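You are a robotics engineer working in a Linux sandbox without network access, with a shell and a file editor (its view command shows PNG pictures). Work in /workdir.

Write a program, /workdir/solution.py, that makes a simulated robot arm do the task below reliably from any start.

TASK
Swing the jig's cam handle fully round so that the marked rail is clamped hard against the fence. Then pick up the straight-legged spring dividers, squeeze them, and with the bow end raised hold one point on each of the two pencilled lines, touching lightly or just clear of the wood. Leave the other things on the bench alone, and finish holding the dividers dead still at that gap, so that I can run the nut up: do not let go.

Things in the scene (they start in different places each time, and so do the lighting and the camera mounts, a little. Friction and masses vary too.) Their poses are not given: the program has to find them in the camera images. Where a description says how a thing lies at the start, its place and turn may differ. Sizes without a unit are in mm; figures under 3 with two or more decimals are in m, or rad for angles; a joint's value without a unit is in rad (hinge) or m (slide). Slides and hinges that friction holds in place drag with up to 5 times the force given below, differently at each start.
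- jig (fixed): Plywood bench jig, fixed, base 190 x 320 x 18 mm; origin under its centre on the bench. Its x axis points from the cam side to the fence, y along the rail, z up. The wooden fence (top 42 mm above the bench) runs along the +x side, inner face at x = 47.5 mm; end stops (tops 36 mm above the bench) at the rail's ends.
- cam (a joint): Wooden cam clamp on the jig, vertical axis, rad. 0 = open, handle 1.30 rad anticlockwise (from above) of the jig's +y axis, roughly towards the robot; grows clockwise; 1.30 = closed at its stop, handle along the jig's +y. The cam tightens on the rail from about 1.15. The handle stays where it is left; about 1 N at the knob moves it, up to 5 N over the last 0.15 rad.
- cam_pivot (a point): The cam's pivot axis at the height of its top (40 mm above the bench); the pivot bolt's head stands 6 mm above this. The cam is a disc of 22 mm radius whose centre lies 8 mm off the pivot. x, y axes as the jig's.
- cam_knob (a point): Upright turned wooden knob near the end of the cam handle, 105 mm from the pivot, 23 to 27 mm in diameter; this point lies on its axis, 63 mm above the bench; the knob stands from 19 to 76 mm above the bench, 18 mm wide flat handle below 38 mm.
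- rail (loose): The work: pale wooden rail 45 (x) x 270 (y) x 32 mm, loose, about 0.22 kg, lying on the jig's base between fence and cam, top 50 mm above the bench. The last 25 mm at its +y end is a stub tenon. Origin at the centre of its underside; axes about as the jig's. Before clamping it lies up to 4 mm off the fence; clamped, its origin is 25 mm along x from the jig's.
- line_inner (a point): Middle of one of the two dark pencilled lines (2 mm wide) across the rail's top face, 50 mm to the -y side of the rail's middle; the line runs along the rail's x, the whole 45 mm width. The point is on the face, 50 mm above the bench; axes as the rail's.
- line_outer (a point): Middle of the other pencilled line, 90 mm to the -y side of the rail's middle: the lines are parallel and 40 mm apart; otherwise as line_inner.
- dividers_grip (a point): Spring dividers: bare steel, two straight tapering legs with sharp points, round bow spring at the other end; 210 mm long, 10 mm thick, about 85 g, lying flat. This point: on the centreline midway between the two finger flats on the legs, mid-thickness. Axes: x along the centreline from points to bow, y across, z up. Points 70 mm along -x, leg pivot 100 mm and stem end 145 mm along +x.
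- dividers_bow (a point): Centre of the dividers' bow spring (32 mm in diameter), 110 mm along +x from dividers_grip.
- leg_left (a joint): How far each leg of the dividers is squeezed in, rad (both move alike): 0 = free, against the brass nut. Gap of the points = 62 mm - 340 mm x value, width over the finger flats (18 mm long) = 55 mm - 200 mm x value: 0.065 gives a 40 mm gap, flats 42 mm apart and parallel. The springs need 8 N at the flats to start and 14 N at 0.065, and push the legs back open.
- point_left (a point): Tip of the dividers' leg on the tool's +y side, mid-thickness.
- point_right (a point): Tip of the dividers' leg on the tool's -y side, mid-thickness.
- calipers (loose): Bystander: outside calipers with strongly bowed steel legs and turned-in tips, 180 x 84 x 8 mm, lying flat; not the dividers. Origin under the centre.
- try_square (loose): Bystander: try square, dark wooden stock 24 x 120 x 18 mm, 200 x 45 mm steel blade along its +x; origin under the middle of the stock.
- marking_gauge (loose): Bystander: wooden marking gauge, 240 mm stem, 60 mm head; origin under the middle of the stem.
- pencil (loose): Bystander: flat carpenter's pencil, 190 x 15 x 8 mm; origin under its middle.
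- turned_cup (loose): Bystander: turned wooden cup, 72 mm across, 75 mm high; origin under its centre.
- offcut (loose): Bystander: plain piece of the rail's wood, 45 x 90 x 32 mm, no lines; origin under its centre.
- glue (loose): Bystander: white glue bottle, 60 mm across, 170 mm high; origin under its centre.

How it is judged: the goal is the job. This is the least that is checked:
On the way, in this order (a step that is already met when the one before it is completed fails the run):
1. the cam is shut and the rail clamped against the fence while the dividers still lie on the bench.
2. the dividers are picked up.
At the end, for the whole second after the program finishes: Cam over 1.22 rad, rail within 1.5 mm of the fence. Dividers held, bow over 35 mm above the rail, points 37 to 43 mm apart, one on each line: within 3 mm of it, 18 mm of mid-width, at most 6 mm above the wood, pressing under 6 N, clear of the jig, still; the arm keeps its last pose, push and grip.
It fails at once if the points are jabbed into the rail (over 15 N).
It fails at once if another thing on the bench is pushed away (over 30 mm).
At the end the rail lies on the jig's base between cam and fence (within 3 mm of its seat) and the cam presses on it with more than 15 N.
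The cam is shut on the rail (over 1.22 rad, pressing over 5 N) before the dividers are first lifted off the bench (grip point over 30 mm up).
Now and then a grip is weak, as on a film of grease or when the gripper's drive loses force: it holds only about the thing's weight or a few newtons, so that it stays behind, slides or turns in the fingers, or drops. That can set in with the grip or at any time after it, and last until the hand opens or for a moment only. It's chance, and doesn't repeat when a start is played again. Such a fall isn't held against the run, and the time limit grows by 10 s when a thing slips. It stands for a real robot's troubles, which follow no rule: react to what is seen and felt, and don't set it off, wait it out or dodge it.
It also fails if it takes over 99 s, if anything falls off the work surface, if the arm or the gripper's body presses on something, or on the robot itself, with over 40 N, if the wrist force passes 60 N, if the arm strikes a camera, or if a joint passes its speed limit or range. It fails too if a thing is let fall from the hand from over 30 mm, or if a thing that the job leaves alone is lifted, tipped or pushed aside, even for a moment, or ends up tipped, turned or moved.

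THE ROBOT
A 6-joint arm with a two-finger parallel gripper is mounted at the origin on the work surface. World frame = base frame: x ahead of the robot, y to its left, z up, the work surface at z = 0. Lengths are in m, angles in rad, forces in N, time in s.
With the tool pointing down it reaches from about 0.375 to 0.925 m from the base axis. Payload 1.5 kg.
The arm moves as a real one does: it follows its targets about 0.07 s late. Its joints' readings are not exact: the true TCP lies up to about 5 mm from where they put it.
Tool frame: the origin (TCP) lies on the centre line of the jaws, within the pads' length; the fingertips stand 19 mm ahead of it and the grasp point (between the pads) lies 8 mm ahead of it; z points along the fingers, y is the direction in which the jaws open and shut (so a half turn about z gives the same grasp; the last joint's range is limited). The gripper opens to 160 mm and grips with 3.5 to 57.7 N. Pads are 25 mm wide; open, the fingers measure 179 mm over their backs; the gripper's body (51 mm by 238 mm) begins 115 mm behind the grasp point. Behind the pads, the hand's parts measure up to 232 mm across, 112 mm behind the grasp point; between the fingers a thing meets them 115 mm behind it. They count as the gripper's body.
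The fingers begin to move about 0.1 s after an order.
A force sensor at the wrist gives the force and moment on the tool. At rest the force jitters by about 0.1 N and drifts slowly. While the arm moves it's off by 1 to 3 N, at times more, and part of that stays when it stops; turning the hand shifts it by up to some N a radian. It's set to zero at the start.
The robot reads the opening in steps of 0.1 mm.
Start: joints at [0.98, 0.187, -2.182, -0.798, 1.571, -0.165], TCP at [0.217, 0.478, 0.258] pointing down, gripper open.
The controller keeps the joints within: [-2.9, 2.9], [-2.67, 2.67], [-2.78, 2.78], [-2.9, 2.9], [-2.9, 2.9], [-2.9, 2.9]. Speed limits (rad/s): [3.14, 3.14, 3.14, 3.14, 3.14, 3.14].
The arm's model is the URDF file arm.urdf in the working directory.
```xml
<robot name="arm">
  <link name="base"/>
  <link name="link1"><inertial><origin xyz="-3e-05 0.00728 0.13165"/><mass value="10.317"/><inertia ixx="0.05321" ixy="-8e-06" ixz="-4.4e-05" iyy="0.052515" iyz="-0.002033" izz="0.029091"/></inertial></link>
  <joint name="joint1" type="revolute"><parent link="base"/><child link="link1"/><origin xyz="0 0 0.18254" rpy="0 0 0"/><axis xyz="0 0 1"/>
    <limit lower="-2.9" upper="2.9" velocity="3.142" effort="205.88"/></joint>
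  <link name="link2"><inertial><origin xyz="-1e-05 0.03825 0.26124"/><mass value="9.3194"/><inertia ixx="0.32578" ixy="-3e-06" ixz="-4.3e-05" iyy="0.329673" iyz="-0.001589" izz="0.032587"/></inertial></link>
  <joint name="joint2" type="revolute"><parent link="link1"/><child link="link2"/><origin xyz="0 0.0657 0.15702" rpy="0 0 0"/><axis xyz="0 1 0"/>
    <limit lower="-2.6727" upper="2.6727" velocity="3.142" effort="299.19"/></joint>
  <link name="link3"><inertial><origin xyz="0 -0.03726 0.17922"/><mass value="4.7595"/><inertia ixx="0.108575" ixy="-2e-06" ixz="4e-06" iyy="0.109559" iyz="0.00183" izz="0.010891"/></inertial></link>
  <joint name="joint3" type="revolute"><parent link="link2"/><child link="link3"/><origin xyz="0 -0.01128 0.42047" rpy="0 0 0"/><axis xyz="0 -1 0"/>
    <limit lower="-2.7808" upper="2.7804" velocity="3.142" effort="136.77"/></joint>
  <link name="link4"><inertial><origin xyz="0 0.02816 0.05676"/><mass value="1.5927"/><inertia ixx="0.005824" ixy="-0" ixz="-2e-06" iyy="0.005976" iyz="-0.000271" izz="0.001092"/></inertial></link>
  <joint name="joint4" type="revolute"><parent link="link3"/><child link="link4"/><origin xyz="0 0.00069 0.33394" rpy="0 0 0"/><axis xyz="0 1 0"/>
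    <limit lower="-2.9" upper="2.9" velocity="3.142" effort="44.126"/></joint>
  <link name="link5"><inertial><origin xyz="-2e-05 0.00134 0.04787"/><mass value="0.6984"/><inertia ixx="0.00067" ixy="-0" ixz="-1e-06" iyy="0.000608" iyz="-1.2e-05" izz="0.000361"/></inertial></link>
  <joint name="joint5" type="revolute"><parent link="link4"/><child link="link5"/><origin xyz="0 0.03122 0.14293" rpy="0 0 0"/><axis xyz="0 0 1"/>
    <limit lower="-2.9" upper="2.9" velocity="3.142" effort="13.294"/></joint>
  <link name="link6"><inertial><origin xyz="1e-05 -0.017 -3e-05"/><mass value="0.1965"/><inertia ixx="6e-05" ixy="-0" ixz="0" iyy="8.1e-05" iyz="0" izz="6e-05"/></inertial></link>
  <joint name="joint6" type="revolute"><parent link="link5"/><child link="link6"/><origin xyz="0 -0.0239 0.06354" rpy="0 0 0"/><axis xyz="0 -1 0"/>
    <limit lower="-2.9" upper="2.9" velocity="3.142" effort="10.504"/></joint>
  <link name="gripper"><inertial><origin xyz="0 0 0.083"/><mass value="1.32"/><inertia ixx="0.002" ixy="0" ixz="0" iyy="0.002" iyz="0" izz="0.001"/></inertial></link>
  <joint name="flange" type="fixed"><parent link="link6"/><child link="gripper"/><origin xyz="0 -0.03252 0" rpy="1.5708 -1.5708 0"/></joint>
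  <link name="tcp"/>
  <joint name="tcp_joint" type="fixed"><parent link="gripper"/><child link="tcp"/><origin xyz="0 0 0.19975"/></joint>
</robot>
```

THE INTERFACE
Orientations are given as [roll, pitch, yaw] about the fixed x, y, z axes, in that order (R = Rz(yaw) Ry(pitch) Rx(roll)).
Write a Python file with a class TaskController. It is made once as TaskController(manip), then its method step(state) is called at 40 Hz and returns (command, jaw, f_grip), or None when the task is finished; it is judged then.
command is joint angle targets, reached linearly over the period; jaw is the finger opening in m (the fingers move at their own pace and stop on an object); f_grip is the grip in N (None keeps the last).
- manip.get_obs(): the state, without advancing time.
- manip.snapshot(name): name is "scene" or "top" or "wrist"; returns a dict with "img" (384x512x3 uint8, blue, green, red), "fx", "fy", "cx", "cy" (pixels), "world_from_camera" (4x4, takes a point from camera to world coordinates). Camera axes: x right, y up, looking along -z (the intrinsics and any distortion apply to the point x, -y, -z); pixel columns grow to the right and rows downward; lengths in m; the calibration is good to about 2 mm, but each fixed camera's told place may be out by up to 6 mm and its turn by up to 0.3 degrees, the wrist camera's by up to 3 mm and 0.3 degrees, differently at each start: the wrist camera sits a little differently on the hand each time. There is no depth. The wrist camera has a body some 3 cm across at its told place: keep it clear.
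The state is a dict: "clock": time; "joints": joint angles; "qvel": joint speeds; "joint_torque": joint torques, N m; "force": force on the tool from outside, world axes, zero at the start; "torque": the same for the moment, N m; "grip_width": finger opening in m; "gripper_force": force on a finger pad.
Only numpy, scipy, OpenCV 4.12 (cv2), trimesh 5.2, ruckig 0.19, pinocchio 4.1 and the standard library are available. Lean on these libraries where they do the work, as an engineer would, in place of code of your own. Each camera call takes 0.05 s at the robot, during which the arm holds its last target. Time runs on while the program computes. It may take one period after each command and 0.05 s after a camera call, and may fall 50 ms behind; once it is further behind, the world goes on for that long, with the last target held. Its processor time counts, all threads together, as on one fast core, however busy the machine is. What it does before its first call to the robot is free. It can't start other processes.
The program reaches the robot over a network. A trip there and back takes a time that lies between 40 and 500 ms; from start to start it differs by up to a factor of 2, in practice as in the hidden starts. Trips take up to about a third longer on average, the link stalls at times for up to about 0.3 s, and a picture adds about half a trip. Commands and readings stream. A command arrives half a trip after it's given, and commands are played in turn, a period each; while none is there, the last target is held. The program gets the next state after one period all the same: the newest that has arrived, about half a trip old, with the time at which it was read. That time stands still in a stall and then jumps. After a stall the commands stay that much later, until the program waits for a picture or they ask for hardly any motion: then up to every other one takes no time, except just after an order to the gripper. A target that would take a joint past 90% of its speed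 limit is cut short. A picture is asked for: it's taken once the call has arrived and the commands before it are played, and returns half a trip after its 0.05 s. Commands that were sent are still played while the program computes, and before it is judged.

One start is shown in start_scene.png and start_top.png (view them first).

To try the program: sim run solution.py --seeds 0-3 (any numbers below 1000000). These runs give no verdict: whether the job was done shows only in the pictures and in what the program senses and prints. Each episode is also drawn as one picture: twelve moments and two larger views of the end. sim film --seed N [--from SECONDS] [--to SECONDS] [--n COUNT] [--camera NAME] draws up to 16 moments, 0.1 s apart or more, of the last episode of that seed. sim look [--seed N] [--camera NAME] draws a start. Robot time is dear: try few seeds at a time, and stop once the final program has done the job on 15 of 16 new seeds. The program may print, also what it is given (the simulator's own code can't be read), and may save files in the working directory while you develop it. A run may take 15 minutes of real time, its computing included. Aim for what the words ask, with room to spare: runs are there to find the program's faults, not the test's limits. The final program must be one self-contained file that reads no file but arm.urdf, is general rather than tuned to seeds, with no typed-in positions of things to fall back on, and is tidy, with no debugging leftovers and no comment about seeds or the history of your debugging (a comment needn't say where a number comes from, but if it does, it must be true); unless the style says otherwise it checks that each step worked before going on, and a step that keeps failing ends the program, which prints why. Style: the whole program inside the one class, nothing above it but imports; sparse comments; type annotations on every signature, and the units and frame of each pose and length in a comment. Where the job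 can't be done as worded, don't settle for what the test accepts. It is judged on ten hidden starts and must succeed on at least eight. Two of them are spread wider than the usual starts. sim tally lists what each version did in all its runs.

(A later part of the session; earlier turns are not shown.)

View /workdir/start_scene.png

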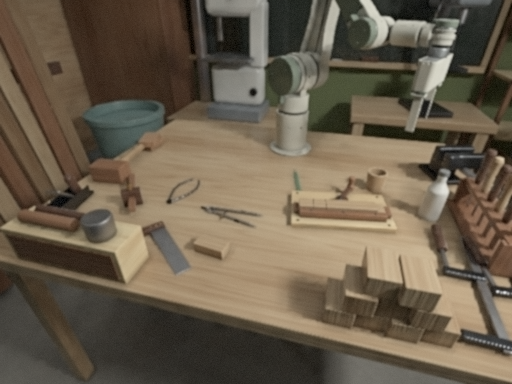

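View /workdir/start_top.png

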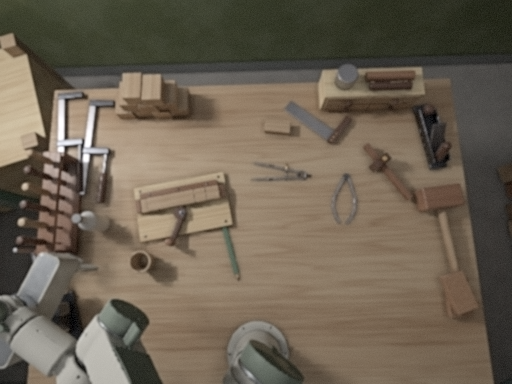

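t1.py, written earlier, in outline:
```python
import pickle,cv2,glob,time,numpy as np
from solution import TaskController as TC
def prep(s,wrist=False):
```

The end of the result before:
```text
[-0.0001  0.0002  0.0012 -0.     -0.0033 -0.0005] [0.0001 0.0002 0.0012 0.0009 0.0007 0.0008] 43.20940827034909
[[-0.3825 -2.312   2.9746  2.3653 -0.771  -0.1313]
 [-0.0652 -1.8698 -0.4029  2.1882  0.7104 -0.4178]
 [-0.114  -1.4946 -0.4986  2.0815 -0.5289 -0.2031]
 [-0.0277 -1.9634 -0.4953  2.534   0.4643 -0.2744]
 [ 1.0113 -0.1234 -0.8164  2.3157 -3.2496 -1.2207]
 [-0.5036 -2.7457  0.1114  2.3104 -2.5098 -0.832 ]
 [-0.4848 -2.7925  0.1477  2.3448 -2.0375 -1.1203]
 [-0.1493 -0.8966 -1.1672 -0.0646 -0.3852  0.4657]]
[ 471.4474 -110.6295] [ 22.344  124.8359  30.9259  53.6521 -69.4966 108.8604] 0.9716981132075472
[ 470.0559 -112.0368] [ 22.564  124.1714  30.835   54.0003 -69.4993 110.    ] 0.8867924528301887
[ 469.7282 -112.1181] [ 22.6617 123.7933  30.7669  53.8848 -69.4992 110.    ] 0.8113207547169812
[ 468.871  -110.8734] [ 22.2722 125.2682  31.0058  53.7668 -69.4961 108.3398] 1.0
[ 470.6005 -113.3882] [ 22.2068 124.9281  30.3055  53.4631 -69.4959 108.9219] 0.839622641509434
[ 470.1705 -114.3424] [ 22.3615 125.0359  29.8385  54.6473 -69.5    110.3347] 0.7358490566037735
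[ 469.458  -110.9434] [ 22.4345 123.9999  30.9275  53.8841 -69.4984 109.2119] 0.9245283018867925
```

```bash
cd /workdir; cat > solution.py <<'E'
from collections import deque
from functools import partial
from typing import Any, Callable, Generator

import cv2
import numpy as np
import pinocchio as pin
from scipy.ndimage import map_coordinates
from scipy.optimize import least_squares


class TaskController:
    """Shuts the cam clamp, then holds the squeezed dividers on the pencilled lines.

    Lengths are in m, angles in rad, forces in N. A pose is [x, y, z, roll, pitch, yaw] or its
    4x4 matrix. The hand frame has its origin midway between the fingertips, z up the fingers
    and x towards the wrist camera. The dividers' frame is that of their grip point.
    """

    Command = tuple[np.ndarray, float, float]
    Steps = Generator[Command, None, Any]
    Shot = dict[str, Any]
    Match = tuple[float, np.ndarray]  # score, pose (m, rad, world)

    DT = 0.025  # s
    TCP_FROM_HAND = np.array([[1, 0, 0, 0], [0, -1, 0, 0], [0, 0, -1, 0.019], [0, 0, 0, 1.0]])  # m
    REACH = (0.38, 0.92)  # m from the base axis
    CARRY_HEIGHT = 0.22  # m, world: dividers that swing bow down still clear the jig
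    JAW_OPEN, JAW_KNOB, JAW_AROUND, JAW_SQUEEZED = 0.16, 0.05, 0.069, 0.0418  # m, finger openings

    # m, jig frame
    SCREWS = np.array([[0.08, 0.14, 0.019], [0.08, -0.14, 0.019], [-0.08, 0.14, 0.019],
                       [-0.08, -0.14, 0.019], [0.0575, 0.1, 0.043], [0.0575, 0.0, 0.043],
                       [0.0575, -0.1, 0.043]])
    PIVOT_X, RAIL_X, RAIL_TOP = -0.026, 0.025, 0.05
    KNOB_ARM, KNOB_RADIUS, PUSH_HEIGHT = 0.105, 0.0125, 0.058
    CAM_SHUT = 1.30  # rad

    # m, dividers' frame
    POINTS, BOW, STEM = np.array([-0.07, 0, 0]), np.array([0.11, 0, 0]), np.array([0.145, 0, 0])
    HALF_THICKNESS = 0.005
    TILT = 0.44  # rad, bow end up

    def __init__(self, manip: Any) -> None:
        cv2.setNumThreads(1)
        self.manip = manip
        self.arm = pin.buildModelFromUrdf("arm.urdf")
        self.arm_data = self.arm.createData()
        self.tcp = self.arm.getFrameId("tcp")
        self.state: dict[str, Any] = {}
        self.forces: deque[np.ndarray] = deque(maxlen=20)  # N, world
        self.q = np.zeros(6)  # rad, last joint target
        self.jaw, self.grip = self.JAW_OPEN, 30.0  # m, N
        self.target = np.zeros(6)  # last hand target: m, rad, world
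        self.parked = np.zeros(6)  # hand pose at the start: m, rad, world
        self.told_mount = np.eye(4)  # wrist camera pose as reported: m, hand frame
        self.mount = np.eye(4)  # wrist camera pose as measured: m, hand frame
        self.jig = np.zeros(6)  # jig pose: m, rad, world
        self.lines_y = 0.0  # midway between the lines: m, jig frame
        self.held = np.zeros(6)  # dividers' pose: m, rad, hand frame
        self.last_held_at = np.zeros(3)  # m, world
        self.plan = self._job()

    def step(self, state: dict[str, Any]) -> Command | None:
        self.state = state
        self.forces.append(np.asarray(state["force"]))
        if self._in_hand():
            self.last_held_at = self._hand(state["joints"])[:3, 3]
        try:
            return next(self.plan, None)
        except RuntimeError as fault:
            print(f"Stopped: {fault}.")
            return None

    # ---- the job ----

    def _job(self) -> Steps:
        self.q = np.array(self.state["joints"])
        self.target = self.parked = self._pose(self._hand(self.q))
        camera = self.manip.snapshot("wrist")["world_from_camera"]
        self.told_mount = np.linalg.inv(self._hand(self.q)) @ camera
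        self.mount = self.told_mount.copy()
        top = yield from self._look("top")
        shot = yield from self._find_jig(top)
        yield from self._clamp(shot)

        lying = home = yield from self._find_dividers(top)  # poses: m, rad, world
        for attempt in range(4):
            if attempt:
                lying = yield from self._recover(home)
            fault = (yield from self._pick(lying)) or (yield from self._carry()) or (yield from self._present())
            if not fault:
                print("Done: the rail is clamped and the dividers are held on the lines.")
                return
            print(f"Attempt {attempt + 1}: {fault}.")
        if self._in_hand():
            yield from self._lay_down(home)
        raise RuntimeError(f"four tries with the dividers failed, the last because {fault}")

    def _find_jig(self, top: Shot) -> Steps:
        for _, guess in self._search_jig(top, self._mid_bench(), 0.5, np.arange(-1, 1.01, 0.06), 0.004)[:3]:
            yield from self._move(self._over_jig(guess))
            shot = yield from self._look()
            calibrated = self._calibrate(shot)
            for _, near in self._search_jig(shot, guess, 0.04, guess[5] + np.arange(-0.14, 0.15, 0.02), 0.002)[:1]:
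                self.jig, screws = self._fit_jig(shot, near, 0.008)
                if screws >= 5:
                    if not calibrated:
                        yield from self._move(self.target - [0.06, 0, 0, 0, 0, 0])
                        if not self._calibrate((yield from self._look())):
                            raise RuntimeError("the wrist camera cannot make out the pads")
                        shot["camera"] = shot["hand"] @ self.mount
                        self.jig, _ = self._fit_jig(shot, self.jig, 0.008)
                    return shot
        raise RuntimeError("the jig was not found")

    def _clamp(self, shot: Shot) -> Steps:
        angle = self._cam_angle(shot)
        for _ in range(3):
            stopped = False
            if angle is not None:
                stopped = yield from self._swing(angle)
            yield from self._move(self._over_jig(self.jig))
            shot = yield from self._look()
            self.jig, _ = self._fit_jig(shot, self.jig, 0.003)
            angle, lines_y = self._cam_angle(shot), self._fit_lines(shot)
            if angle is not None and lines_y is not None and angle > self.CAM_SHUT - (0.035 if stopped else 0.02):
                self.lines_y = lines_y
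                return
        if angle is not None and lines_y is None:
            raise RuntimeError("the pencilled lines were not found")
        raise RuntimeError(f"the cam was not seen shut (angle: {angle})")

    def _swing(self, angle: float) -> Steps:
        """Push the knob round with one pad; True if the stop was felt."""
        def pushing(cam: float) -> np.ndarray:  # hand pose: m, rad, world
            lead = self.JAW_KNOB / 2 - self.KNOB_RADIUS
            return self._pose(self._handle(cam) @ self._matrix([self.KNOB_ARM, -lead, self.PUSH_HEIGHT, 0, 0, np.pi]))

        def arc(share: float) -> np.ndarray:
            return pushing(start + share * (near - start))

        start, near = angle - 0.115, self.CAM_SHUT - 0.04
        self.jaw, self.grip = self.JAW_KNOB, 18.0  # the finger yields at twice the grip
        yield from self._move(self._raised(pushing(start), 0.035))
        yield from self._settle()
        rest, stopped = self._force(), False
        if ((yield from self._move(pushing(start), 0.05, stop=partial(self._bumped, rest, 10)))
                and (yield from self._follow(arc, 0.6 + 1.5 * abs(near - start), partial(self._bumped, rest, 38)))):
            yield from self._hold(0.7)
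            back = -self._matrix(self.jig)[:3, 0]
            for cam in np.arange(near, self.CAM_SHUT + 0.13, 0.04 * self.DT):
                yield from self._goto(pushing(cam))
                rise = (self._force() - np.mean(list(self.forces)[:4], axis=0)) @ back
                stopped = rise > 4.5 or self._bumped(rest, 38)
                if stopped:
                    break
            yield from self._hold(0.15)
            yield from self._move(pushing(self.CAM_SHUT - 0.06))
        yield from self._move(self._raised(self.target, 0.05))
        self.jaw = self.JAW_OPEN
        return stopped

    def _find_dividers(self, top: Shot) -> Steps:
        centre = np.r_[self._mid_bench(), self.HALF_THICKNESS]
        for _, guess in self._search_dividers(top, centre, 0.5, np.arange(0, 2 * np.pi, 0.06), 0.003)[:3]:
            lying = yield from self._inspect(guess)
            if lying is not None:
                return lying
        raise RuntimeError("the dividers were not found")

    def _inspect(self, guess: np.ndarray) -> Steps:
        """Look closely at a guessed dividers' pose; their pose (m, rad, world) or None."""
        level = guess * [1, 1, 1, 0, 0, 1]
        turn = self._hand_turn(level)
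        view = self._pose(self._matrix(level) @ self._matrix([0.025 if turn else 0.05, 0, 0.1, 0, 0, turn]))
        yield from self._travel(view)
        shot = yield from self._look()
        return self._spot_dividers(shot, guess[:2], 0.04, guess[5] + np.arange(-0.2, 0.21, 0.025), 0.0015)

    def _pick(self, lying: np.ndarray) -> Steps:
        """Squeeze and lift the dividers at `lying` (m, rad, world); returns what went wrong, if anything."""
        def above(height: float) -> np.ndarray:  # hand pose, fingertips `height` m over their underside; world
            return self._pose(self._matrix(lying) @ self._matrix([0, 0, height - self.HALF_THICKNESS, 0, 0, turn]))

        turn = self._hand_turn(lying)
        self.jaw, self.grip = self.JAW_AROUND, 40.0
        yield from self._move(above(0.025))
        yield from self._settle()
        rest = self._force()
        shot = yield from self._look()
        lying, share = self._fit_dividers(shot, lying, [0.003, 0.003, 0.0005, 0.002, 0.002, 0.03])
        if share < 0.5:
            return "the dividers were not between the fingers"
        bumped = partial(self._bumped, rest, 7)
        if (yield from self._move(above(0.007), 0.03, stop=bumped)):
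            yield from self._move(above(0.0012), 0.008, stop=bumped)
        yield from self._settle()
        for _ in range(6):
            if self._force()[2] - rest[2] < 3:
                break
            yield from self._move(self._raised(self.target, 0.0012))
            yield from self._settle()
        self.held = self._pose(np.linalg.inv(self._matrix(self.target)) @ self._matrix(lying))
        self.held[[1, 3, 5]] = 0, 0, turn
        if self.held[2] < -0.002:
            return "something stopped the fingers above the dividers"

        self.jaw = self.JAW_SQUEEZED
        yield from self._hold(0.6)
        for _ in range(40):
            if self._squeezed():
                break
            yield from self._hold(self.DT)
        else:
            return "the legs did not squeeze in"
        yield from self._move(self._raised(self.target, 0.025), 0.05)
        return self._hold_fault((yield from self._look()))

    def _carry(self) -> Steps:
        over = np.r_[self._presenting(0)[:2], self.CARRY_HEIGHT, 0, 0, self.jig[5]]  # m, rad, world
        for pose in (np.r_[self.target[:2], self.CARRY_HEIGHT, 0, 0, self.target[5]], over):
            yield from self._move(pose, 0.22)
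            fault = self._hold_fault((yield from self._look()))
            if fault:
                return fault
        return None

    def _present(self) -> Steps:
        """Set the points on the lines; returns what went wrong, if anything."""
        def upset() -> bool:
            return not self._squeezed() or self._bumped(rest, 7)

        rest = self._force()
        if not (yield from self._move(self._presenting(0.015), 0.1, stop=upset)):
            return "the hold was upset on the way down"
        shot = yield from self._look()
        jig, screws = self._fit_jig(shot, self.jig, 0.0015)
        if screws >= 2:
            self.jig = jig
        for _ in range(3):
            fault = self._hold_fault(shot) or (yield from self._touch())
            if fault:
                return fault
            shot = yield from self._look()
            fault = self._hold_fault(shot)
            if fault:
                return fault
            if self._on_lines(shot):
                return None if self._squeezed() else "the grip gave way"
        return "the points would not stay on the lines"

    def _touch(self) -> Steps:
        """Feel for the wood with the points, then ease them just clear of it."""
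        yield from self._move(self._presenting(0.006), 0.02)
        yield from self._settle()
        rest = self._force()
        for height in np.arange(0.003, -0.0065, -0.0015):  # m, points over the rail as seen
            yield from self._move(self._presenting(height))
            yield from self._settle()
            if not self._squeezed():
                return "the grip gave way"
            if self._force()[2] - rest[2] > 0.6:
                yield from self._move(self._raised(self.target, 0.002))
                yield from self._settle()
                return None
        return "the points did not meet the wood"

    def _recover(self, home: np.ndarray) -> Steps:
        """Put the dividers back at `home` if still held, and find them again (poses: m, rad, world)."""
        near = self.target[:2]  # m, world
        if self.jaw == self.JAW_SQUEEZED:
            yield from self._hold(0.3)
            if self._in_hand():
                yield from self._lay_down(home)
            near = self.last_held_at[:2]
        self.jaw = self.JAW_AROUND
        yield from self._hold(0.4)
        yield from self._move(self._raised(self.target, 0.08), 0.12)
        self.jaw = self.JAW_OPEN
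        bearing = np.arctan2(near[1], near[0])
        radius = np.clip(np.linalg.norm(near), self.REACH[0] + 0.04, self.REACH[1] - 0.1)
        yield from self._travel(np.r_[radius * np.cos(bearing), radius * np.sin(bearing), 0.28, 0, 0, bearing])
        guess = self._spot_dividers((yield from self._look()), near, 0.2, np.arange(0, 2 * np.pi, 0.06), 0.003)
        lying = None if guess is None else (yield from self._inspect(guess))
        if lying is None:
            yield from self._travel(self.parked)
            lying = yield from self._find_dividers((yield from self._look("top")))
        return lying

    def _lay_down(self, home: np.ndarray) -> Steps:
        """Stand the stem on the bench and swing the dividers down about it to `home` (m, rad, world)."""
        def hand(slope: float, lean: float) -> np.ndarray:  # pose: m, rad, world
            place = self.STEM + length * np.array([-np.cos(slope), 0, np.sin(slope)]) - [0, 0, 0.003]
            return self._pose(self._matrix(home) @ self._matrix(np.r_[place, 0, -lean, 0])
                              @ self._matrix([0, 0, 0, 0, 0, turn]))

        def arc(share: float) -> np.ndarray:
            return hand((1 - share) * start, (1 - share) * tilt)

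        turn = np.pi if np.cos(self.held[5]) < 0 else 0.0
        length = self.STEM[0]  # m, hand to stem end
        over = hand(0, 0)
        if np.linalg.norm(self.target[:2] - over[:2]) > 0.03 or self.target[2] > 0.06:
            yield from self._move(np.r_[self.target[:2], self.CARRY_HEIGHT, self.target[3:]], 0.15)
            yield from self._move(np.r_[over[:2], self.CARRY_HEIGHT, over[3:]], 0.2)
        if not self._in_hand():
            return
        held = self._fit_held((yield from self._look()))
        rest, droop = self._force(), 1.4
        if held is not None:
            stem = self._apply(self._matrix([0, 0, 0, 0, 0, turn]) @ self._matrix(held), self.STEM)
            length, droop = np.hypot(stem[0], stem[2]), np.arctan2(-stem[2], stem[0])
        tilt = np.clip(droop - 0.9, 0, 0.55)
        start = np.clip(droop - tilt + 0.2, 0.2, 1.4)
        bumped = partial(self._bumped, rest, 25)
        if self.target[2] > 0.06:
            yield from self._move(np.r_[arc(0)[:2], self.target[2], arc(0)[3:]])
            yield from self._move(arc(0), 0.1, stop=bumped)
            yield from self._follow(arc, 0.8 + 1.6 * start, bumped)
        else:
            yield from self._move(over, 0.03, stop=bumped)
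        yield from self._settle()

    # ---- checks and targets ----

    def _force(self) -> np.ndarray:  # N, world
        return np.mean(list(self.forces)[-4:], axis=0)

    def _bumped(self, rest: np.ndarray, limit: float) -> bool:
        return bool(np.linalg.norm(self._force() - rest) > limit)

    def _in_hand(self) -> bool:
        return self.jaw == self.JAW_SQUEEZED and self.state["gripper_force"] > 0.2

    def _squeezed(self) -> bool:
        return abs(self.state["grip_width"] - 0.042) < 0.001 and self.state["gripper_force"] > 8

    def _hold_fault(self, shot: Shot) -> str | None:
        """Update the dividers' pose in the hand; returns what is wrong with the hold, if anything."""
        if not self._squeezed():
            return "the grip gave way" if self._in_hand() else "the dividers left the hand"
        held = self._fit_held(shot)
        if held is None:
            return "the dividers were not seen in the hand"
        turned, self.held = abs(held[4] - self.held[4]), held
        if turned > 0.12 or abs(held[4]) > 0.25 or abs(held[0]) > 0.007 or held[2] < -0.003:
            return "the dividers slipped in the fingers"
        return None

    def _on_lines(self, shot: Shot) -> bool:
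        dividers = np.linalg.inv(self._matrix(self.jig)) @ shot["hand"] @ self._matrix(self.held)
        spot = np.array([self.RAIL_X, self.lines_y, self.RAIL_TOP])  # m, jig frame
        miss, bow = self._apply(dividers, [self.POINTS, self.BOW]) - spot
        return abs(miss[0]) < 0.008 and abs(miss[1]) < 0.001 and -0.002 < miss[2] < 0.0055 and bow[2] > 0.05

    def _presenting(self, height: float) -> np.ndarray:
        """Hand pose (m, rad, world) that holds the points `height` m above the lines."""
        points = [self.RAIL_X, self.lines_y, self.RAIL_TOP + height, 0, -self.TILT, np.pi * (np.cos(self.held[5]) < 0)]
        dividers = self._matrix(self.jig) @ self._matrix(points) @ self._matrix(np.r_[-self.POINTS, 0, 0, 0])
        return self._pose(dividers @ np.linalg.inv(self._matrix(self.held)))

    def _over_jig(self, jig: np.ndarray) -> np.ndarray:  # poses: m, rad, world
        return np.r_[self._apply(self._matrix(jig), [-0.03, 0, 0.22]), 0, 0, jig[5]]

    def _handle(self, angle: float) -> np.ndarray:
        """Frame (m, world) under the cam's pivot at bench level, x along the handle."""
        return self._matrix(self.jig) @ self._matrix([self.PIVOT_X, 0, 0, 0, 0, np.pi / 2 + self.CAM_SHUT - angle])

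    @staticmethod
    def _hand_turn(lying: np.ndarray) -> float:
        """Yaw of the hand on the dividers, 0 or pi, that keeps the last joint nearer mid-range."""
        return 0.0 if np.cos(lying[5] - np.arctan2(lying[1], lying[0])) > 0 else np.pi

    def _mid_bench(self) -> np.ndarray:  # x, y: m, world
        return np.array([np.mean(self.REACH), 0.0])

    # ---- motion ----

    def _hold(self, seconds: float) -> Steps:
        for _ in range(round(seconds / self.DT)):
            yield self.q, self.jaw, self.grip

    def _goto(self, pose: np.ndarray) -> Steps:  # hand pose: m, rad, world
        self.q, self.target = self._joints(pose), np.array(pose)
        yield self.q, self.jaw, self.grip

    def _follow(self, path: Callable[[float], np.ndarray], seconds: float,
                stop: Callable[[], bool] | None = None) -> Steps:
        """Minimum-jerk move through the hand poses path(0..1); False if `stop` cut it short."""
        count = int(np.ceil(seconds / self.DT))
        for u in np.arange(1, count + 1) / count:
            if stop and stop():
                return False
            yield from self._goto(path(u ** 3 * (10 - 15 * u + 6 * u * u)))
        return True

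    def _move(self, pose: np.ndarray, speed: float = 0.25, stop: Callable[[], bool] | None = None) -> Steps:
        """Straight move to a hand pose (m, rad, world) at a mean speed of at most `speed` m/s."""
        def line(share: float) -> np.ndarray:
            return start + share * change

        start, change = self.target, pose - self.target
        length, angle = np.linalg.norm(change[:3]), np.abs(change[3:]).max()
        seconds = max(length / speed, angle, np.sqrt(length / 0.16), np.sqrt(angle), 0.2)
        return (yield from self._follow(line, seconds, stop))

    def _travel(self, pose: np.ndarray) -> Steps:
        """Go to a hand pose (m, rad, world) over the things on the bench."""
        height = max(self.target[2], pose[2], 0.12)  # m, world
        for corner in (self.target, pose):
            yield from self._move(np.r_[corner[:2], height, corner[3:]])
        yield from self._move(pose)

    def _settle(self) -> Steps:
        """Wait until the readings are from after the last move and show the arm at rest."""
        yield from self._hold(0.3)
        for _ in range(30):
            if np.abs(self.state["joints"] - self.q).max() < 0.002 and np.abs(self.state["qvel"]).max() < 0.01:
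                break
            yield from self._hold(self.DT)
        yield from self._hold(0.15)

    # ---- geometry ----

    @staticmethod
    def _matrix(pose: Any) -> np.ndarray:
        pose = np.array(pose, float)
        return pin.SE3(pin.rpy.rpyToMatrix(pose[3:]), pose[:3]).homogeneous

    @staticmethod
    def _pose(matrix: np.ndarray) -> np.ndarray:
        return np.r_[matrix[:3, 3], pin.rpy.matrixToRpy(matrix[:3, :3])]

    @staticmethod
    def _apply(matrix: np.ndarray, points: Any) -> np.ndarray:
        return np.asarray(points) @ matrix[:3, :3].T + matrix[:3, 3]

    @staticmethod
    def _raised(pose: np.ndarray, height: float) -> np.ndarray:  # m, along world z
        return pose + [0, 0, height, 0, 0, 0]

    def _hand(self, q: np.ndarray) -> np.ndarray:  # hand pose: m, world
        pin.framesForwardKinematics(self.arm, self.arm_data, np.asarray(q, float))
        return self.arm_data.oMf[self.tcp].homogeneous @ self.TCP_FROM_HAND

    def _joints(self, pose: np.ndarray) -> np.ndarray:  # hand pose: m, rad, world
        goal = pin.SE3(self._matrix(pose) @ np.linalg.inv(self.TCP_FROM_HAND))
        q = self.q.copy()
        for _ in range(20):
            pin.framesForwardKinematics(self.arm, self.arm_data, q)
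            error = pin.log6(self.arm_data.oMf[self.tcp].actInv(goal)).vector
            if np.abs(error).max() < 1e-7:
                break
            jacobian = pin.computeFrameJacobian(self.arm, self.arm_data, q, self.tcp)
            q += np.linalg.lstsq(jacobian, error, rcond=1e-4)[0]
        if np.abs(error).max() > 1e-4 or (np.abs(q) > self.arm.upperPositionLimit - 0.02).any():
            raise RuntimeError(f"the hand cannot reach {np.round(pose, 3)}")
        return q

    # ---- the things in the pictures ----

    def _calibrate(self, shot: Shot) -> bool:
        """Find where the camera really sits on the hand from the outlines of the open pads."""
        def model(shift: np.ndarray) -> np.ndarray:  # m, hand frame
            return self._placed(shot["hand"] @ self._matrix(np.r_[shift, 0, 0, 0]), pads)

        y = self.JAW_OPEN / 2  # m, hand frame
        pads = np.vstack([self._stroke([-0.011, y, 0], [0.011, y, 0], 0, 14),
                          self._stroke([-0.0125, y, 0.045], [-0.0125, y, 0.003], 0, 14),
                          self._stroke([0.011, -y, 0], [-0.011, -y, 0], 0, 14),
                          self._stroke([-0.0125, -y, 0.003], [-0.0125, -y, 0.045], 0, 14)])
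        shift, found, _ = self._fit(shot, -shot["luma"], model, np.zeros(3), [0.004] * 3, (14, 6, 3, 2), 10)
        if found.reshape(4, -1).mean(axis=1).min() < 0.4:
            return False
        self.mount[:3, 3] -= shift
        shot["camera"] = shot["hand"] @ self.mount
        return True

    def _search_jig(self, shot: Shot, centre: np.ndarray, span: float, yaws: np.ndarray, cell: float) -> list[Match]:
        def at(x: int, y: int) -> tuple[int, int]:  # mm, jig frame
            return x + 120, y + 180

        plan = np.zeros((360, 240, 2), np.float32)  # darkness, redness
        cv2.rectangle(plan, at(-95, -160), at(95, 160), (-0.1, -0.3), -1)
        cv2.rectangle(plan, at(2, -152), at(47, 152), (0.4, 0.4), -1)
        cv2.rectangle(plan, at(47, -135), at(68, 135), (0.4, 0.4), -1)
        cv2.rectangle(plan, at(0, -137), at(45, 137), (-0.05, 0.0), -1)
        cv2.circle(plan, at(-25, 7), 22, (0.8, 0.2), -1)
        cv2.line(plan, at(-26, 0), at(-120, 26), (0.8, 0.2), 18)
        layer = np.dstack([-np.log(shot["luma"]), shot["red"]])
        matches = self._search(shot, layer, plan, cell, np.r_[centre[:2], 0.035], span, yaws)
        return [(score, pose * [1, 1, 0, 1, 1, 1]) for score, pose in matches]

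    def _fit_jig(self, shot: Shot, guess: np.ndarray, spread: float) -> tuple[np.ndarray, int]:
        """Jig pose (m, rad, world), within about `spread` m of `guess`, and the number of screws seen."""
        def model(pose: np.ndarray) -> np.ndarray:
            return self._placed(self._matrix(pose), screws)

        spokes = 1e-3 * np.array([[np.cos(a), np.sin(a), 0] for a in np.arange(4) * np.pi / 4])
        screws = np.vstack([self._stroke(c - d, c + d, 0.004, 1) for c in self.SCREWS for d in spokes])
        sigma = [spread, spread, spread, 0.002, 0.002, 3 * spread]
        pose, found, _ = self._fit(shot, shot["mark"], model, guess, sigma, (8, 4, 3), 0.06)
        return pose, int((found.reshape(-1, 4).sum(axis=1) >= 3).sum())

    def _fit_lines(self, shot: Shot) -> float | None:
        """The y (m, jig frame) midway between the pencilled lines."""
        def model(y: np.ndarray) -> np.ndarray:
            return self._placed(self._matrix(self.jig) @ self._matrix([self.RAIL_X, y[0], self.RAIL_TOP, 0, 0, 0]), lines)

        lines = np.vstack([self._stroke([-0.019, y, 0], [0.019, y, 0], 0.001, 12) for y in (-0.02, 0.02)])
        y, found, _ = self._fit(shot, -np.log(shot["luma"]), model, np.array([-0.07]), [0.01], (12, 4, 2), 0.08)
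        return float(y[0]) if found.reshape(2, -1).mean(axis=1).min() > 0.5 else None

    def _cam_angle(self, shot: Shot) -> float | None:
        def model(angle: np.ndarray) -> np.ndarray:
            return self._placed(self._handle(angle[0]), bar)

        bar = self._stroke([0.03, 0, 0.034], [0.085, 0, 0.034], 0.009, 20)  # m, handle frame
        layer, angles = shot["red"] - np.log(shot["luma"]), np.arange(-0.1, 1.4, 0.02)[:, None]
        scores = self._contrast(shot, layer, np.array([model(angle) for angle in angles]), 0.006)
        angle, found, _ = self._fit(shot, layer, model, angles[scores.argmax()], [0.2], (8, 4), 0.08)
        return float(angle[0]) if found.mean() > 0.4 else None

    def _dividers(self, squeeze: float) -> np.ndarray:
        """Strokes of the dividers (m, their own frame) with the legs squeezed in by `squeeze` rad."""
        def leg(x: float, side: int) -> np.ndarray:
            y = 0.0225 - 0.1245 * x
            return np.array([x - squeeze * (y - 0.01), side * (y - squeeze * (0.1 - x)), 0])

        ring = [self.BOW + [0.0138 * np.cos(a), 0.0138 * np.sin(a), 0] for a in np.arange(12) * np.pi / 6]
        parts = [self._stroke(leg(a, side), leg(b, side), radius, count) for side in (1, -1)
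                 for a, b, radius, count in ((-0.065, -0.048, 0.0018, 6), (-0.048, -0.012, 0.003, 12),
                                             (0.012, 0.047, 0.003, 12), (0.063, 0.09, 0.003, 9))]
        parts += [self._stroke(ring[i], ring[i + 1], 0.0022, 2) for i in (1, 2, 3, 8, 9, 10)]
        parts.append(self._stroke([0.127, 0, 0], [0.143, 0, 0], 0.004, 5))
        parts.append(self._stroke([0.055, -0.006, 0], [0.055, 0.006, 0], 0.0018, 8))
        parts += [self._stroke(leg(-0.0684, side) + [0, 1e-4, 0], leg(-0.0684, side) - [0, 1e-4, 0], 0, 3)
                  for side in (1, -1)]
        return np.vstack(parts)

    def _search_dividers(self, shot: Shot, centre: np.ndarray, span: float, yaws: np.ndarray,
                         cell: float) -> list[Match]:
        plan = np.zeros((108, 252), np.float32)  # 1 mm pixels, centred on x = 37 mm of the dividers' frame
        for side in (1, -1):
            cv2.line(plan, (25, 54 + side * 30), (187, 54 + side * 10), 1.0, 5)
        cv2.circle(plan, (199, 54), 14, 1.0, 4)
        cv2.line(plan, (213, 54), (231, 54), 0.7, 6)
        cv2.line(plan, (144, 39), (144, 69), 0.4, 3)
        matches = self._search(shot, shot["steel"], cv2.GaussianBlur(plan, (0, 0), 600 * cell), cell, centre, span, yaws)
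        return [(score, np.r_[self._apply(self._matrix(pose), [-0.037, 0, 0]), pose[3:]]) for score, pose in matches]

    def _fit_dividers(self, shot: Shot, guess: np.ndarray, sigma: list[float], squeeze: float = 0.0,
                      frame: np.ndarray = np.eye(4)) -> tuple[np.ndarray, float]:
        """Dividers' pose (m, rad, in `frame`) and the share of their outline in view that matches."""
        def model(pose: np.ndarray) -> np.ndarray:
            return self._placed(frame @ self._matrix(pose), strokes)

        strokes = self._dividers(squeeze)
        pose, found, visible = self._fit(shot, shot["steel"], model, guess, sigma, (8, 4, 2.5, 2.5), 0.05)
        return pose, found.sum() / max(visible.sum(), 60)

    def _spot_dividers(self, shot: Shot, near: np.ndarray, span: float, yaws: np.ndarray,
                       cell: float) -> np.ndarray | None:
        """Pose (m, rad, world) of loose dividers within `span` m of `near`, on the bench or fallen on the jig."""
        best, least = None, 0.55
        for height in (self.HALF_THICKNESS, 0.03, 0.055):  # m, world
            on_bench = height == self.HALF_THICKNESS
            sigma = [0.01, 0.01, 0.005, 0.002, 0.002, 0.05] if on_bench else [0.01, 0.01, 0.02, 0.1, 0.2, 0.05]
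            for _, guess in self._search_dividers(shot, np.r_[near, height], span, yaws, cell)[:2]:
                pose, share = self._fit_dividers(shot, guess, sigma)
                if on_bench and share > 0.8 and abs(pose[2] - height) < 0.008:
                    return pose
                if share > least:
                    best, least = pose, share + 0.05
        return best

    def _fit_held(self, shot: Shot) -> np.ndarray | None:
        """Pose (m, rad, hand frame) of the dividers between the pads, however they have turned or slid."""
        squeeze = max(0.055 - self.state["grip_width"], 0) / 0.2
        sigma = [0.003, 0.0007, 0.001, 0.005, 0.1, 0.02]
        pose, share = self._fit_dividers(shot, self.held, sigma, squeeze, shot["hand"])
        if share > 0.85:
            return pose
        guesses = [np.r_[self._apply(self._matrix([0, 0, 0.003, 0, pitch, self.held[5]]), [along, 0, across]),
                         0, pitch, self.held[5]]
                   for pitch in np.arange(-0.4, 2.3, 0.06)
                   for along in np.arange(-0.008, 0.041, 0.004) for across in (-0.005, 0, 0.005)]
        strokes = self._dividers(squeeze)[::2]
        placed = np.array([self._placed(shot["hand"] @ self._matrix(guess), strokes) for guess in guesses])
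        share += 0.05
        for index in np.argsort(-self._contrast(shot, shot["steel"], placed, 0.003))[:3]:
            other, other_share = self._fit_dividers(shot, guesses[index], [0.005, 0.001, 0.005, 0.03, 0.1, 0.03],
                                                    squeeze, shot["hand"])
            if other_share > share:
                pose, share = other, other_share
        return pose if share > 0.5 else None

    # ---- picture tools ----

    def _look(self, name: str = "wrist") -> Steps:
        yield from self._hold(0.2)
        shot = dict(self.manip.snapshot(name))
        shot["camera"] = np.asarray(shot["world_from_camera"])  # m, world
        if name == "wrist":
            shot["hand"] = shot["camera"] @ np.linalg.inv(self.told_mount)  # m, world
            shot["camera"] = shot["hand"] @ self.mount
        self._add_layers(shot)
        yield from self._hold(self.DT)
        return shot

    @staticmethod
    def _add_layers(shot: Shot) -> None:
        blue, green, red = cv2.split(shot["img"].astype(np.float32))
        shot["luma"] = 0.114 * blue + 0.587 * green + 0.299 * red + 8
        smooth = cv2.GaussianBlur(shot["luma"], (0, 0), 1.6)  # colour is blurrier than brightness
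        warmth = (red - blue) / smooth
        shot["steel"] = np.clip(1 - warmth / np.median(warmth[warmth > 0.15]), 0.1, 1.0)
        shot["mark"] = -np.log(np.maximum(red - 0.75 * blue, 0) + 15)
        shot["red"] = 4 * (red - green) / smooth

    @staticmethod
    def _projection(shot: Shot) -> np.ndarray:
        lens = np.array([[shot["fx"], 0, -shot["cx"]], [0, -shot["fy"], -shot["cy"]], [0, 0, -1]])
        return lens @ np.linalg.inv(shot["camera"])[:3]

    @staticmethod
    def _pixels(projection: np.ndarray, points: np.ndarray) -> tuple[np.ndarray, np.ndarray]:
        """Column and row, and depth in m, of points (m, world)."""
        rays = points @ projection[:, :3].T + projection[:, 3]
        return rays[..., :2] / rays[..., 2:], rays[..., 2]

    @staticmethod
    def _sample(layer: np.ndarray, pixels: np.ndarray) -> np.ndarray:
        return map_coordinates(layer, [pixels[..., 1], pixels[..., 0]], order=1, cval=np.nan)

    @staticmethod
    def _stroke(a: Any, b: Any, radius: float, count: int) -> np.ndarray:
        """Rows [point, direction, radius] (m) along a bar; radius 0 is an edge with the thing on its left."""
        a, b = np.array(a, float), np.array(b, float)
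        points = a + (np.arange(count)[:, None] + 0.5) / count * (b - a)
        return np.c_[points, np.tile(np.r_[(b - a) / np.linalg.norm(b - a), radius], (count, 1))]

    def _placed(self, matrix: np.ndarray, strokes: np.ndarray) -> np.ndarray:
        return np.hstack([self._apply(matrix, strokes[:, :3]), strokes[:, 3:6] @ matrix[:3, :3].T, strokes[:, 6:]])

    def _sections(self, shot: Shot, strokes: np.ndarray) -> tuple[np.ndarray, np.ndarray, np.ndarray]:
        """Centre pixel, unit normal and pixels per m of strokes (m, world)."""
        projection = self._projection(shot)
        centre, depth = self._pixels(projection, strokes[..., :3])
        along = self._pixels(projection, strokes[..., :3] + 1e-4 * strokes[..., 3:6])[0] - centre
        normal = along[..., ::-1] * [1, -1] / np.linalg.norm(along, axis=-1, keepdims=True)
        return centre, normal, shot["fx"] / depth

    def _contrast(self, shot: Shot, layer: np.ndarray, guesses: np.ndarray, margin: float) -> np.ndarray:
        """How far each set of strokes (m, world) stands out from the layer `margin` m to both its sides."""
        centre, normal, scale = self._sections(shot, guesses)
        side = normal * (scale * (guesses[..., 6] + margin))[..., None]
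        layer = cv2.GaussianBlur(layer, (0, 0), 1.5)
        flanks = np.maximum(self._sample(layer, centre + side), self._sample(layer, centre - side))
        return np.nan_to_num(self._sample(layer, centre) - flanks).sum(axis=1)

    def _search(self, shot: Shot, layer: np.ndarray, plan: np.ndarray, cell: float, centre: np.ndarray,
                span: float, yaws: np.ndarray) -> list[Match]:
        """Match a plan view (1 mm pixels) in `cell` m steps within `span` m of `centre` (m, world).

        Returns distinct matches within the arm's reach, best first.
        """
        template = cv2.resize(plan, None, fx=0.001 / cell, fy=0.001 / cell, interpolation=cv2.INTER_AREA)
        margin = int(span / cell)
        size = np.array(template.shape[1::-1]) + 2 * margin
        corner = -cell * (size - 1) / 2
        grid = np.array([[cell, 0, corner[0]], [0, cell, corner[1]], [0, 0, 0], [0, 0, 1]])
        projection, scores, poses = self._projection(shot), [], []
        for yaw in yaws:
            frame = self._matrix(np.r_[centre, 0, 0, yaw])
            view = cv2.warpPerspective(layer, projection @ frame @ grid, tuple(size.tolist()),
                                       flags=cv2.INTER_LINEAR | cv2.WARP_INVERSE_MAP,
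                                       borderMode=cv2.BORDER_REPLICATE)
            _, score, _, at = cv2.minMaxLoc(cv2.matchTemplate(view, template, cv2.TM_CCOEFF_NORMED))
            scores.append(score)
            poses.append(np.r_[self._apply(frame, np.r_[(np.array(at) - margin) * cell, 0]), 0, 0, yaw])
        matches = []
        for index in np.argsort(scores)[::-1]:
            pose = poses[index]
            if (self.REACH[0] < np.linalg.norm(pose[:2]) < self.REACH[1] and pose[0] > 0
                    and all(np.linalg.norm(pose[:2] - other[:2]) > 0.05 for _, other in matches)):
                matches.append((scores[index], pose))
        return matches

    def _fit(self, shot: Shot, layer: np.ndarray, model: Callable[[np.ndarray], np.ndarray], guess: np.ndarray,
             sigma: list[float], reaches: tuple[float, ...],
             contrast: float) -> tuple[np.ndarray, np.ndarray, np.ndarray]:
        """Fit the parameters of a stroke model (m, world) to the bars and edges of a layer.

        `sigma` is each parameter's prior spread, `reaches` the search widths in pixels, pass by pass.
        Returns the parameters, and for each stroke row whether it was found and whether it is in view.
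        """
        def across(offsets: np.ndarray) -> np.ndarray:
            return self._sample(layer, centre[:, None] + offsets[..., None] * normal[:, None])

        def misfit(x: np.ndarray) -> np.ndarray:
            return ((self._pixels(projection, model(guess + x * sigma)[:, :3])[0] - seen) * normal).sum(axis=1)

        def residuals(x: np.ndarray) -> np.ndarray:
            error = misfit(x)[valid] / max(0.4, reach / 6)
            return np.r_[error / (1 + error ** 2) ** 0.375, x]

        projection, layer, x = self._projection(shot), cv2.GaussianBlur(layer, (0, 0), 0.7), np.zeros(len(guess))
        for reach in reaches:
            strokes = model(guess + x * sigma)
            centre, normal, scale = self._sections(shot, strokes)
            half, shifts = (scale * strokes[:, 6])[:, None], np.arange(-reach, reach + 0.01, 0.25)
            rise = across(shifts - half + 1) - across(shifts - half - 1)
            fall = np.where(half > 0, across(shifts + half - 1) - across(shifts + half + 1), rise)
            response = np.nan_to_num(np.sqrt(np.maximum(rise, 0) * np.maximum(fall, 0)))
            best, peak = response.argmax(axis=1), response.max(axis=1)
            weight = np.maximum(response - 0.8 * peak[:, None], 0) * (np.abs(shifts - shifts[best, None]) <= 1.5)
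            seen = centre + (weight @ shifts / (weight.sum(axis=1) + 1e-12))[:, None] * normal
            valid = (peak > contrast) & (best > 0) & (best < len(shifts) - 1)
            x = least_squares(residuals, x, method="lm", xtol=1e-4, ftol=1e-4, max_nfev=120).x
        return guess + x * sigma, valid & (np.abs(misfit(x)) < 1.3), np.isfinite(rise + fall).all(axis=1)
E
cat > t4.py <<'E'
from t1 import *
np.set_printoptions(precision=4,suppress=True,linewidth=150)
d=pickle.load(open(sorted(glob.glob('data/exp_*'))[0],'rb')); S=d['shots']
S[1]['camera']=S[1]['hand']@d['mount']
for s in S: c._add_layers(s)
jig=S[4]['jig']
for i in (1,4,11,12,13,20):
    c.jig,n=c._fit_jig(S[i],jig,.003 if i<10 else .0015); print(i,c.jig,n,c._cam_angle(S[i]),c._fit_lines(S[i]))
for i in (5,6,7): print(c._fit_dividers(S[i],np.array([.4705,-.1115,.0064,0,0,1.2297]),[0.01, 0.01, 0.005, 0.002, 0.002, 0.05]))
c.held=np.array([0,0,.0032,0,0,np.pi]); out=[]
for s in S[8:]:
    c.state=s['st']; t=time.process_time(); h=c._fit_held(s); sq=(.055-c.state['grip_width'])/.2
    sh=c._fit_dividers(s,c.held,[0.003, 0.0007, 0.001, 0.005, 0.1, 0.02],sq,s['hand'])[1]
    c.held=h
    print(s['tag'],h,round(sh,2),c._apply(np.linalg.inv(c._matrix(c.jig))@s['hand']@c._matrix(h),c.POINTS)*1e3,round(time.process_time()-t,2))
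c.held=np.array([0,0,.0032,0,1.,np.pi]);t=time.process_time();print(c._fit_held(S[12]),time.process_time()-t)
E
python t4.py
```

```text
1 [ 0.5777  0.2964 -0.0001  0.0023 -0.0005  0.0022] 7 0.06498514244843791 -0.0684813361431067
4 [ 0.5777  0.2959 -0.0005  0.0023 -0.0006  0.0026] 5 1.28762061272089 -0.06893198930276806
11 [ 0.5776  0.2953  0.0001  0.0008 -0.0004  0.0017] 1 1.3149042583657042 -0.06924680426833901
12 [ 0.5768  0.2948 -0.0006  0.0015 -0.0014  0.0014] 3 1.317858797965148 -0.06890329778891653
13 [ 0.5768  0.2948 -0.0006  0.0015 -0.0014  0.0017] 3 1.3194792666866637 -0.06881025988836041
20 [ 0.5768  0.2948 -0.0006  0.0015 -0.0015  0.0013] 3 1.318992546411685 None
(array([ 0.4711, -0.1118,  0.0059,  0.    , -0.0002,  1.2299]), np.float64(1.0))
(array([ 0.4697, -0.1131,  0.0074,  0.    , -0.    ,  1.2302]), np.float64(1.0))
(array([ 0.4693, -0.1133,  0.0081, -0.    , -0.0006,  1.2292]), np.float64(0.8333333333333334))
close [0.     0.0002 0.0042 0.0002 0.005  3.1449] 1.0 [-130.362  -472.792     9.2535] 0.04
lift [-0.0001  0.0001  0.0042  0.0006  0.0067  3.146 ] 0.99 [-130.7561 -472.4894   39.2047] 0.02
carry [0.     0.0006 0.0041 0.0004 0.0093 3.1444] 0.9 [ 25.4667 -67.4549  99.8681] 0.02
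hover [-0.0002  0.0006  0.0043  0.0006  0.003   3.1445] 1.0 [ 25.6445 -67.0161  74.6718] 0.02
hover [0.     0.0006 0.004  0.001  0.0521 3.1444] 0.97 [ 26.8318 -67.099   59.2856] 0.02
tips [0.     0.0006 0.0039 0.0013 0.0533 3.1444] 0.97 [ 26.958  -67.0584  59.9166] 0.02
tips [0.     0.0006 0.004  0.0018 0.0521 3.1445] 0.98 [ 27.2238 -66.9609  59.489 ] 0.02
tips [0.     0.0006 0.0041 0.002  0.0549 3.1442] 0.98 [ 27.0608 -67.0569  58.064 ] 0.04
tips [0.     0.0006 0.0041 0.0023 0.0558 3.144 ] 0.98 [ 27.1083 -67.0743  57.3855] 0.04
tips [0.     0.0006 0.0041 0.0024 0.0637 3.144 ] 0.98 [ 27.48   -67.0304  56.8427] 0.04
tips [0.0002 0.0006 0.0044 0.0023 0.0833 3.1435] 0.98 [ 27.8376 -67.1694  57.1054] 0.04
tips [0.0002 0.0006 0.0044 0.0021 0.0983 3.1433] 0.98 [ 28.5526 -67.1074  57.2397] 0.04
tips [0.0003 0.0006 0.0045 0.0022 0.1127 3.1429] 0.95 [ 28.6646 -67.2133  57.1463] 0.04
tips [0.0004 0.0006 0.0046 0.0017 0.1279 3.1426] 0.96 [ 29.5072 -67.1519  57.3199] 0.03
tips [0.0004 0.0006 0.0045 0.0012 0.1441 3.1429] 0.97 [ 29.4156 -67.2468  57.1847] 0.03
tips [0.0005 0.0006 0.0044 0.0006 0.1569 3.1427] 0.97 [ 30.041  -67.1715  57.0586] 0.03
tips [ 0.0005  0.0005  0.0046 -0.0001  0.1744  3.1421] 0.97 [ 30.1736 -67.3235  57.2781] 0.02
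tips [ 0.0006  0.0005  0.0047 -0.0002  0.1882  3.1422] 0.97 [ 30.8193 -67.3502  57.3337] 0.03
tips [ 0.0007  0.0005  0.0046 -0.0003  0.204   3.1419] 0.96 [ 30.8488 -67.4559  57.2619] 0.03
tips [ 0.0007  0.0005  0.0046 -0.0006  0.2183  3.1418] 0.96 [ 31.2528 -67.3832  57.2644] 0.03
end [ 0.0006  0.0005  0.0045 -0.0007  0.2087  3.142 ] 0.97 [ 30.8457 -67.4475  60.6061] 0.03
[0.     0.0006 0.004  0.01   0.0524 3.1445] 0.21211444599999973
```

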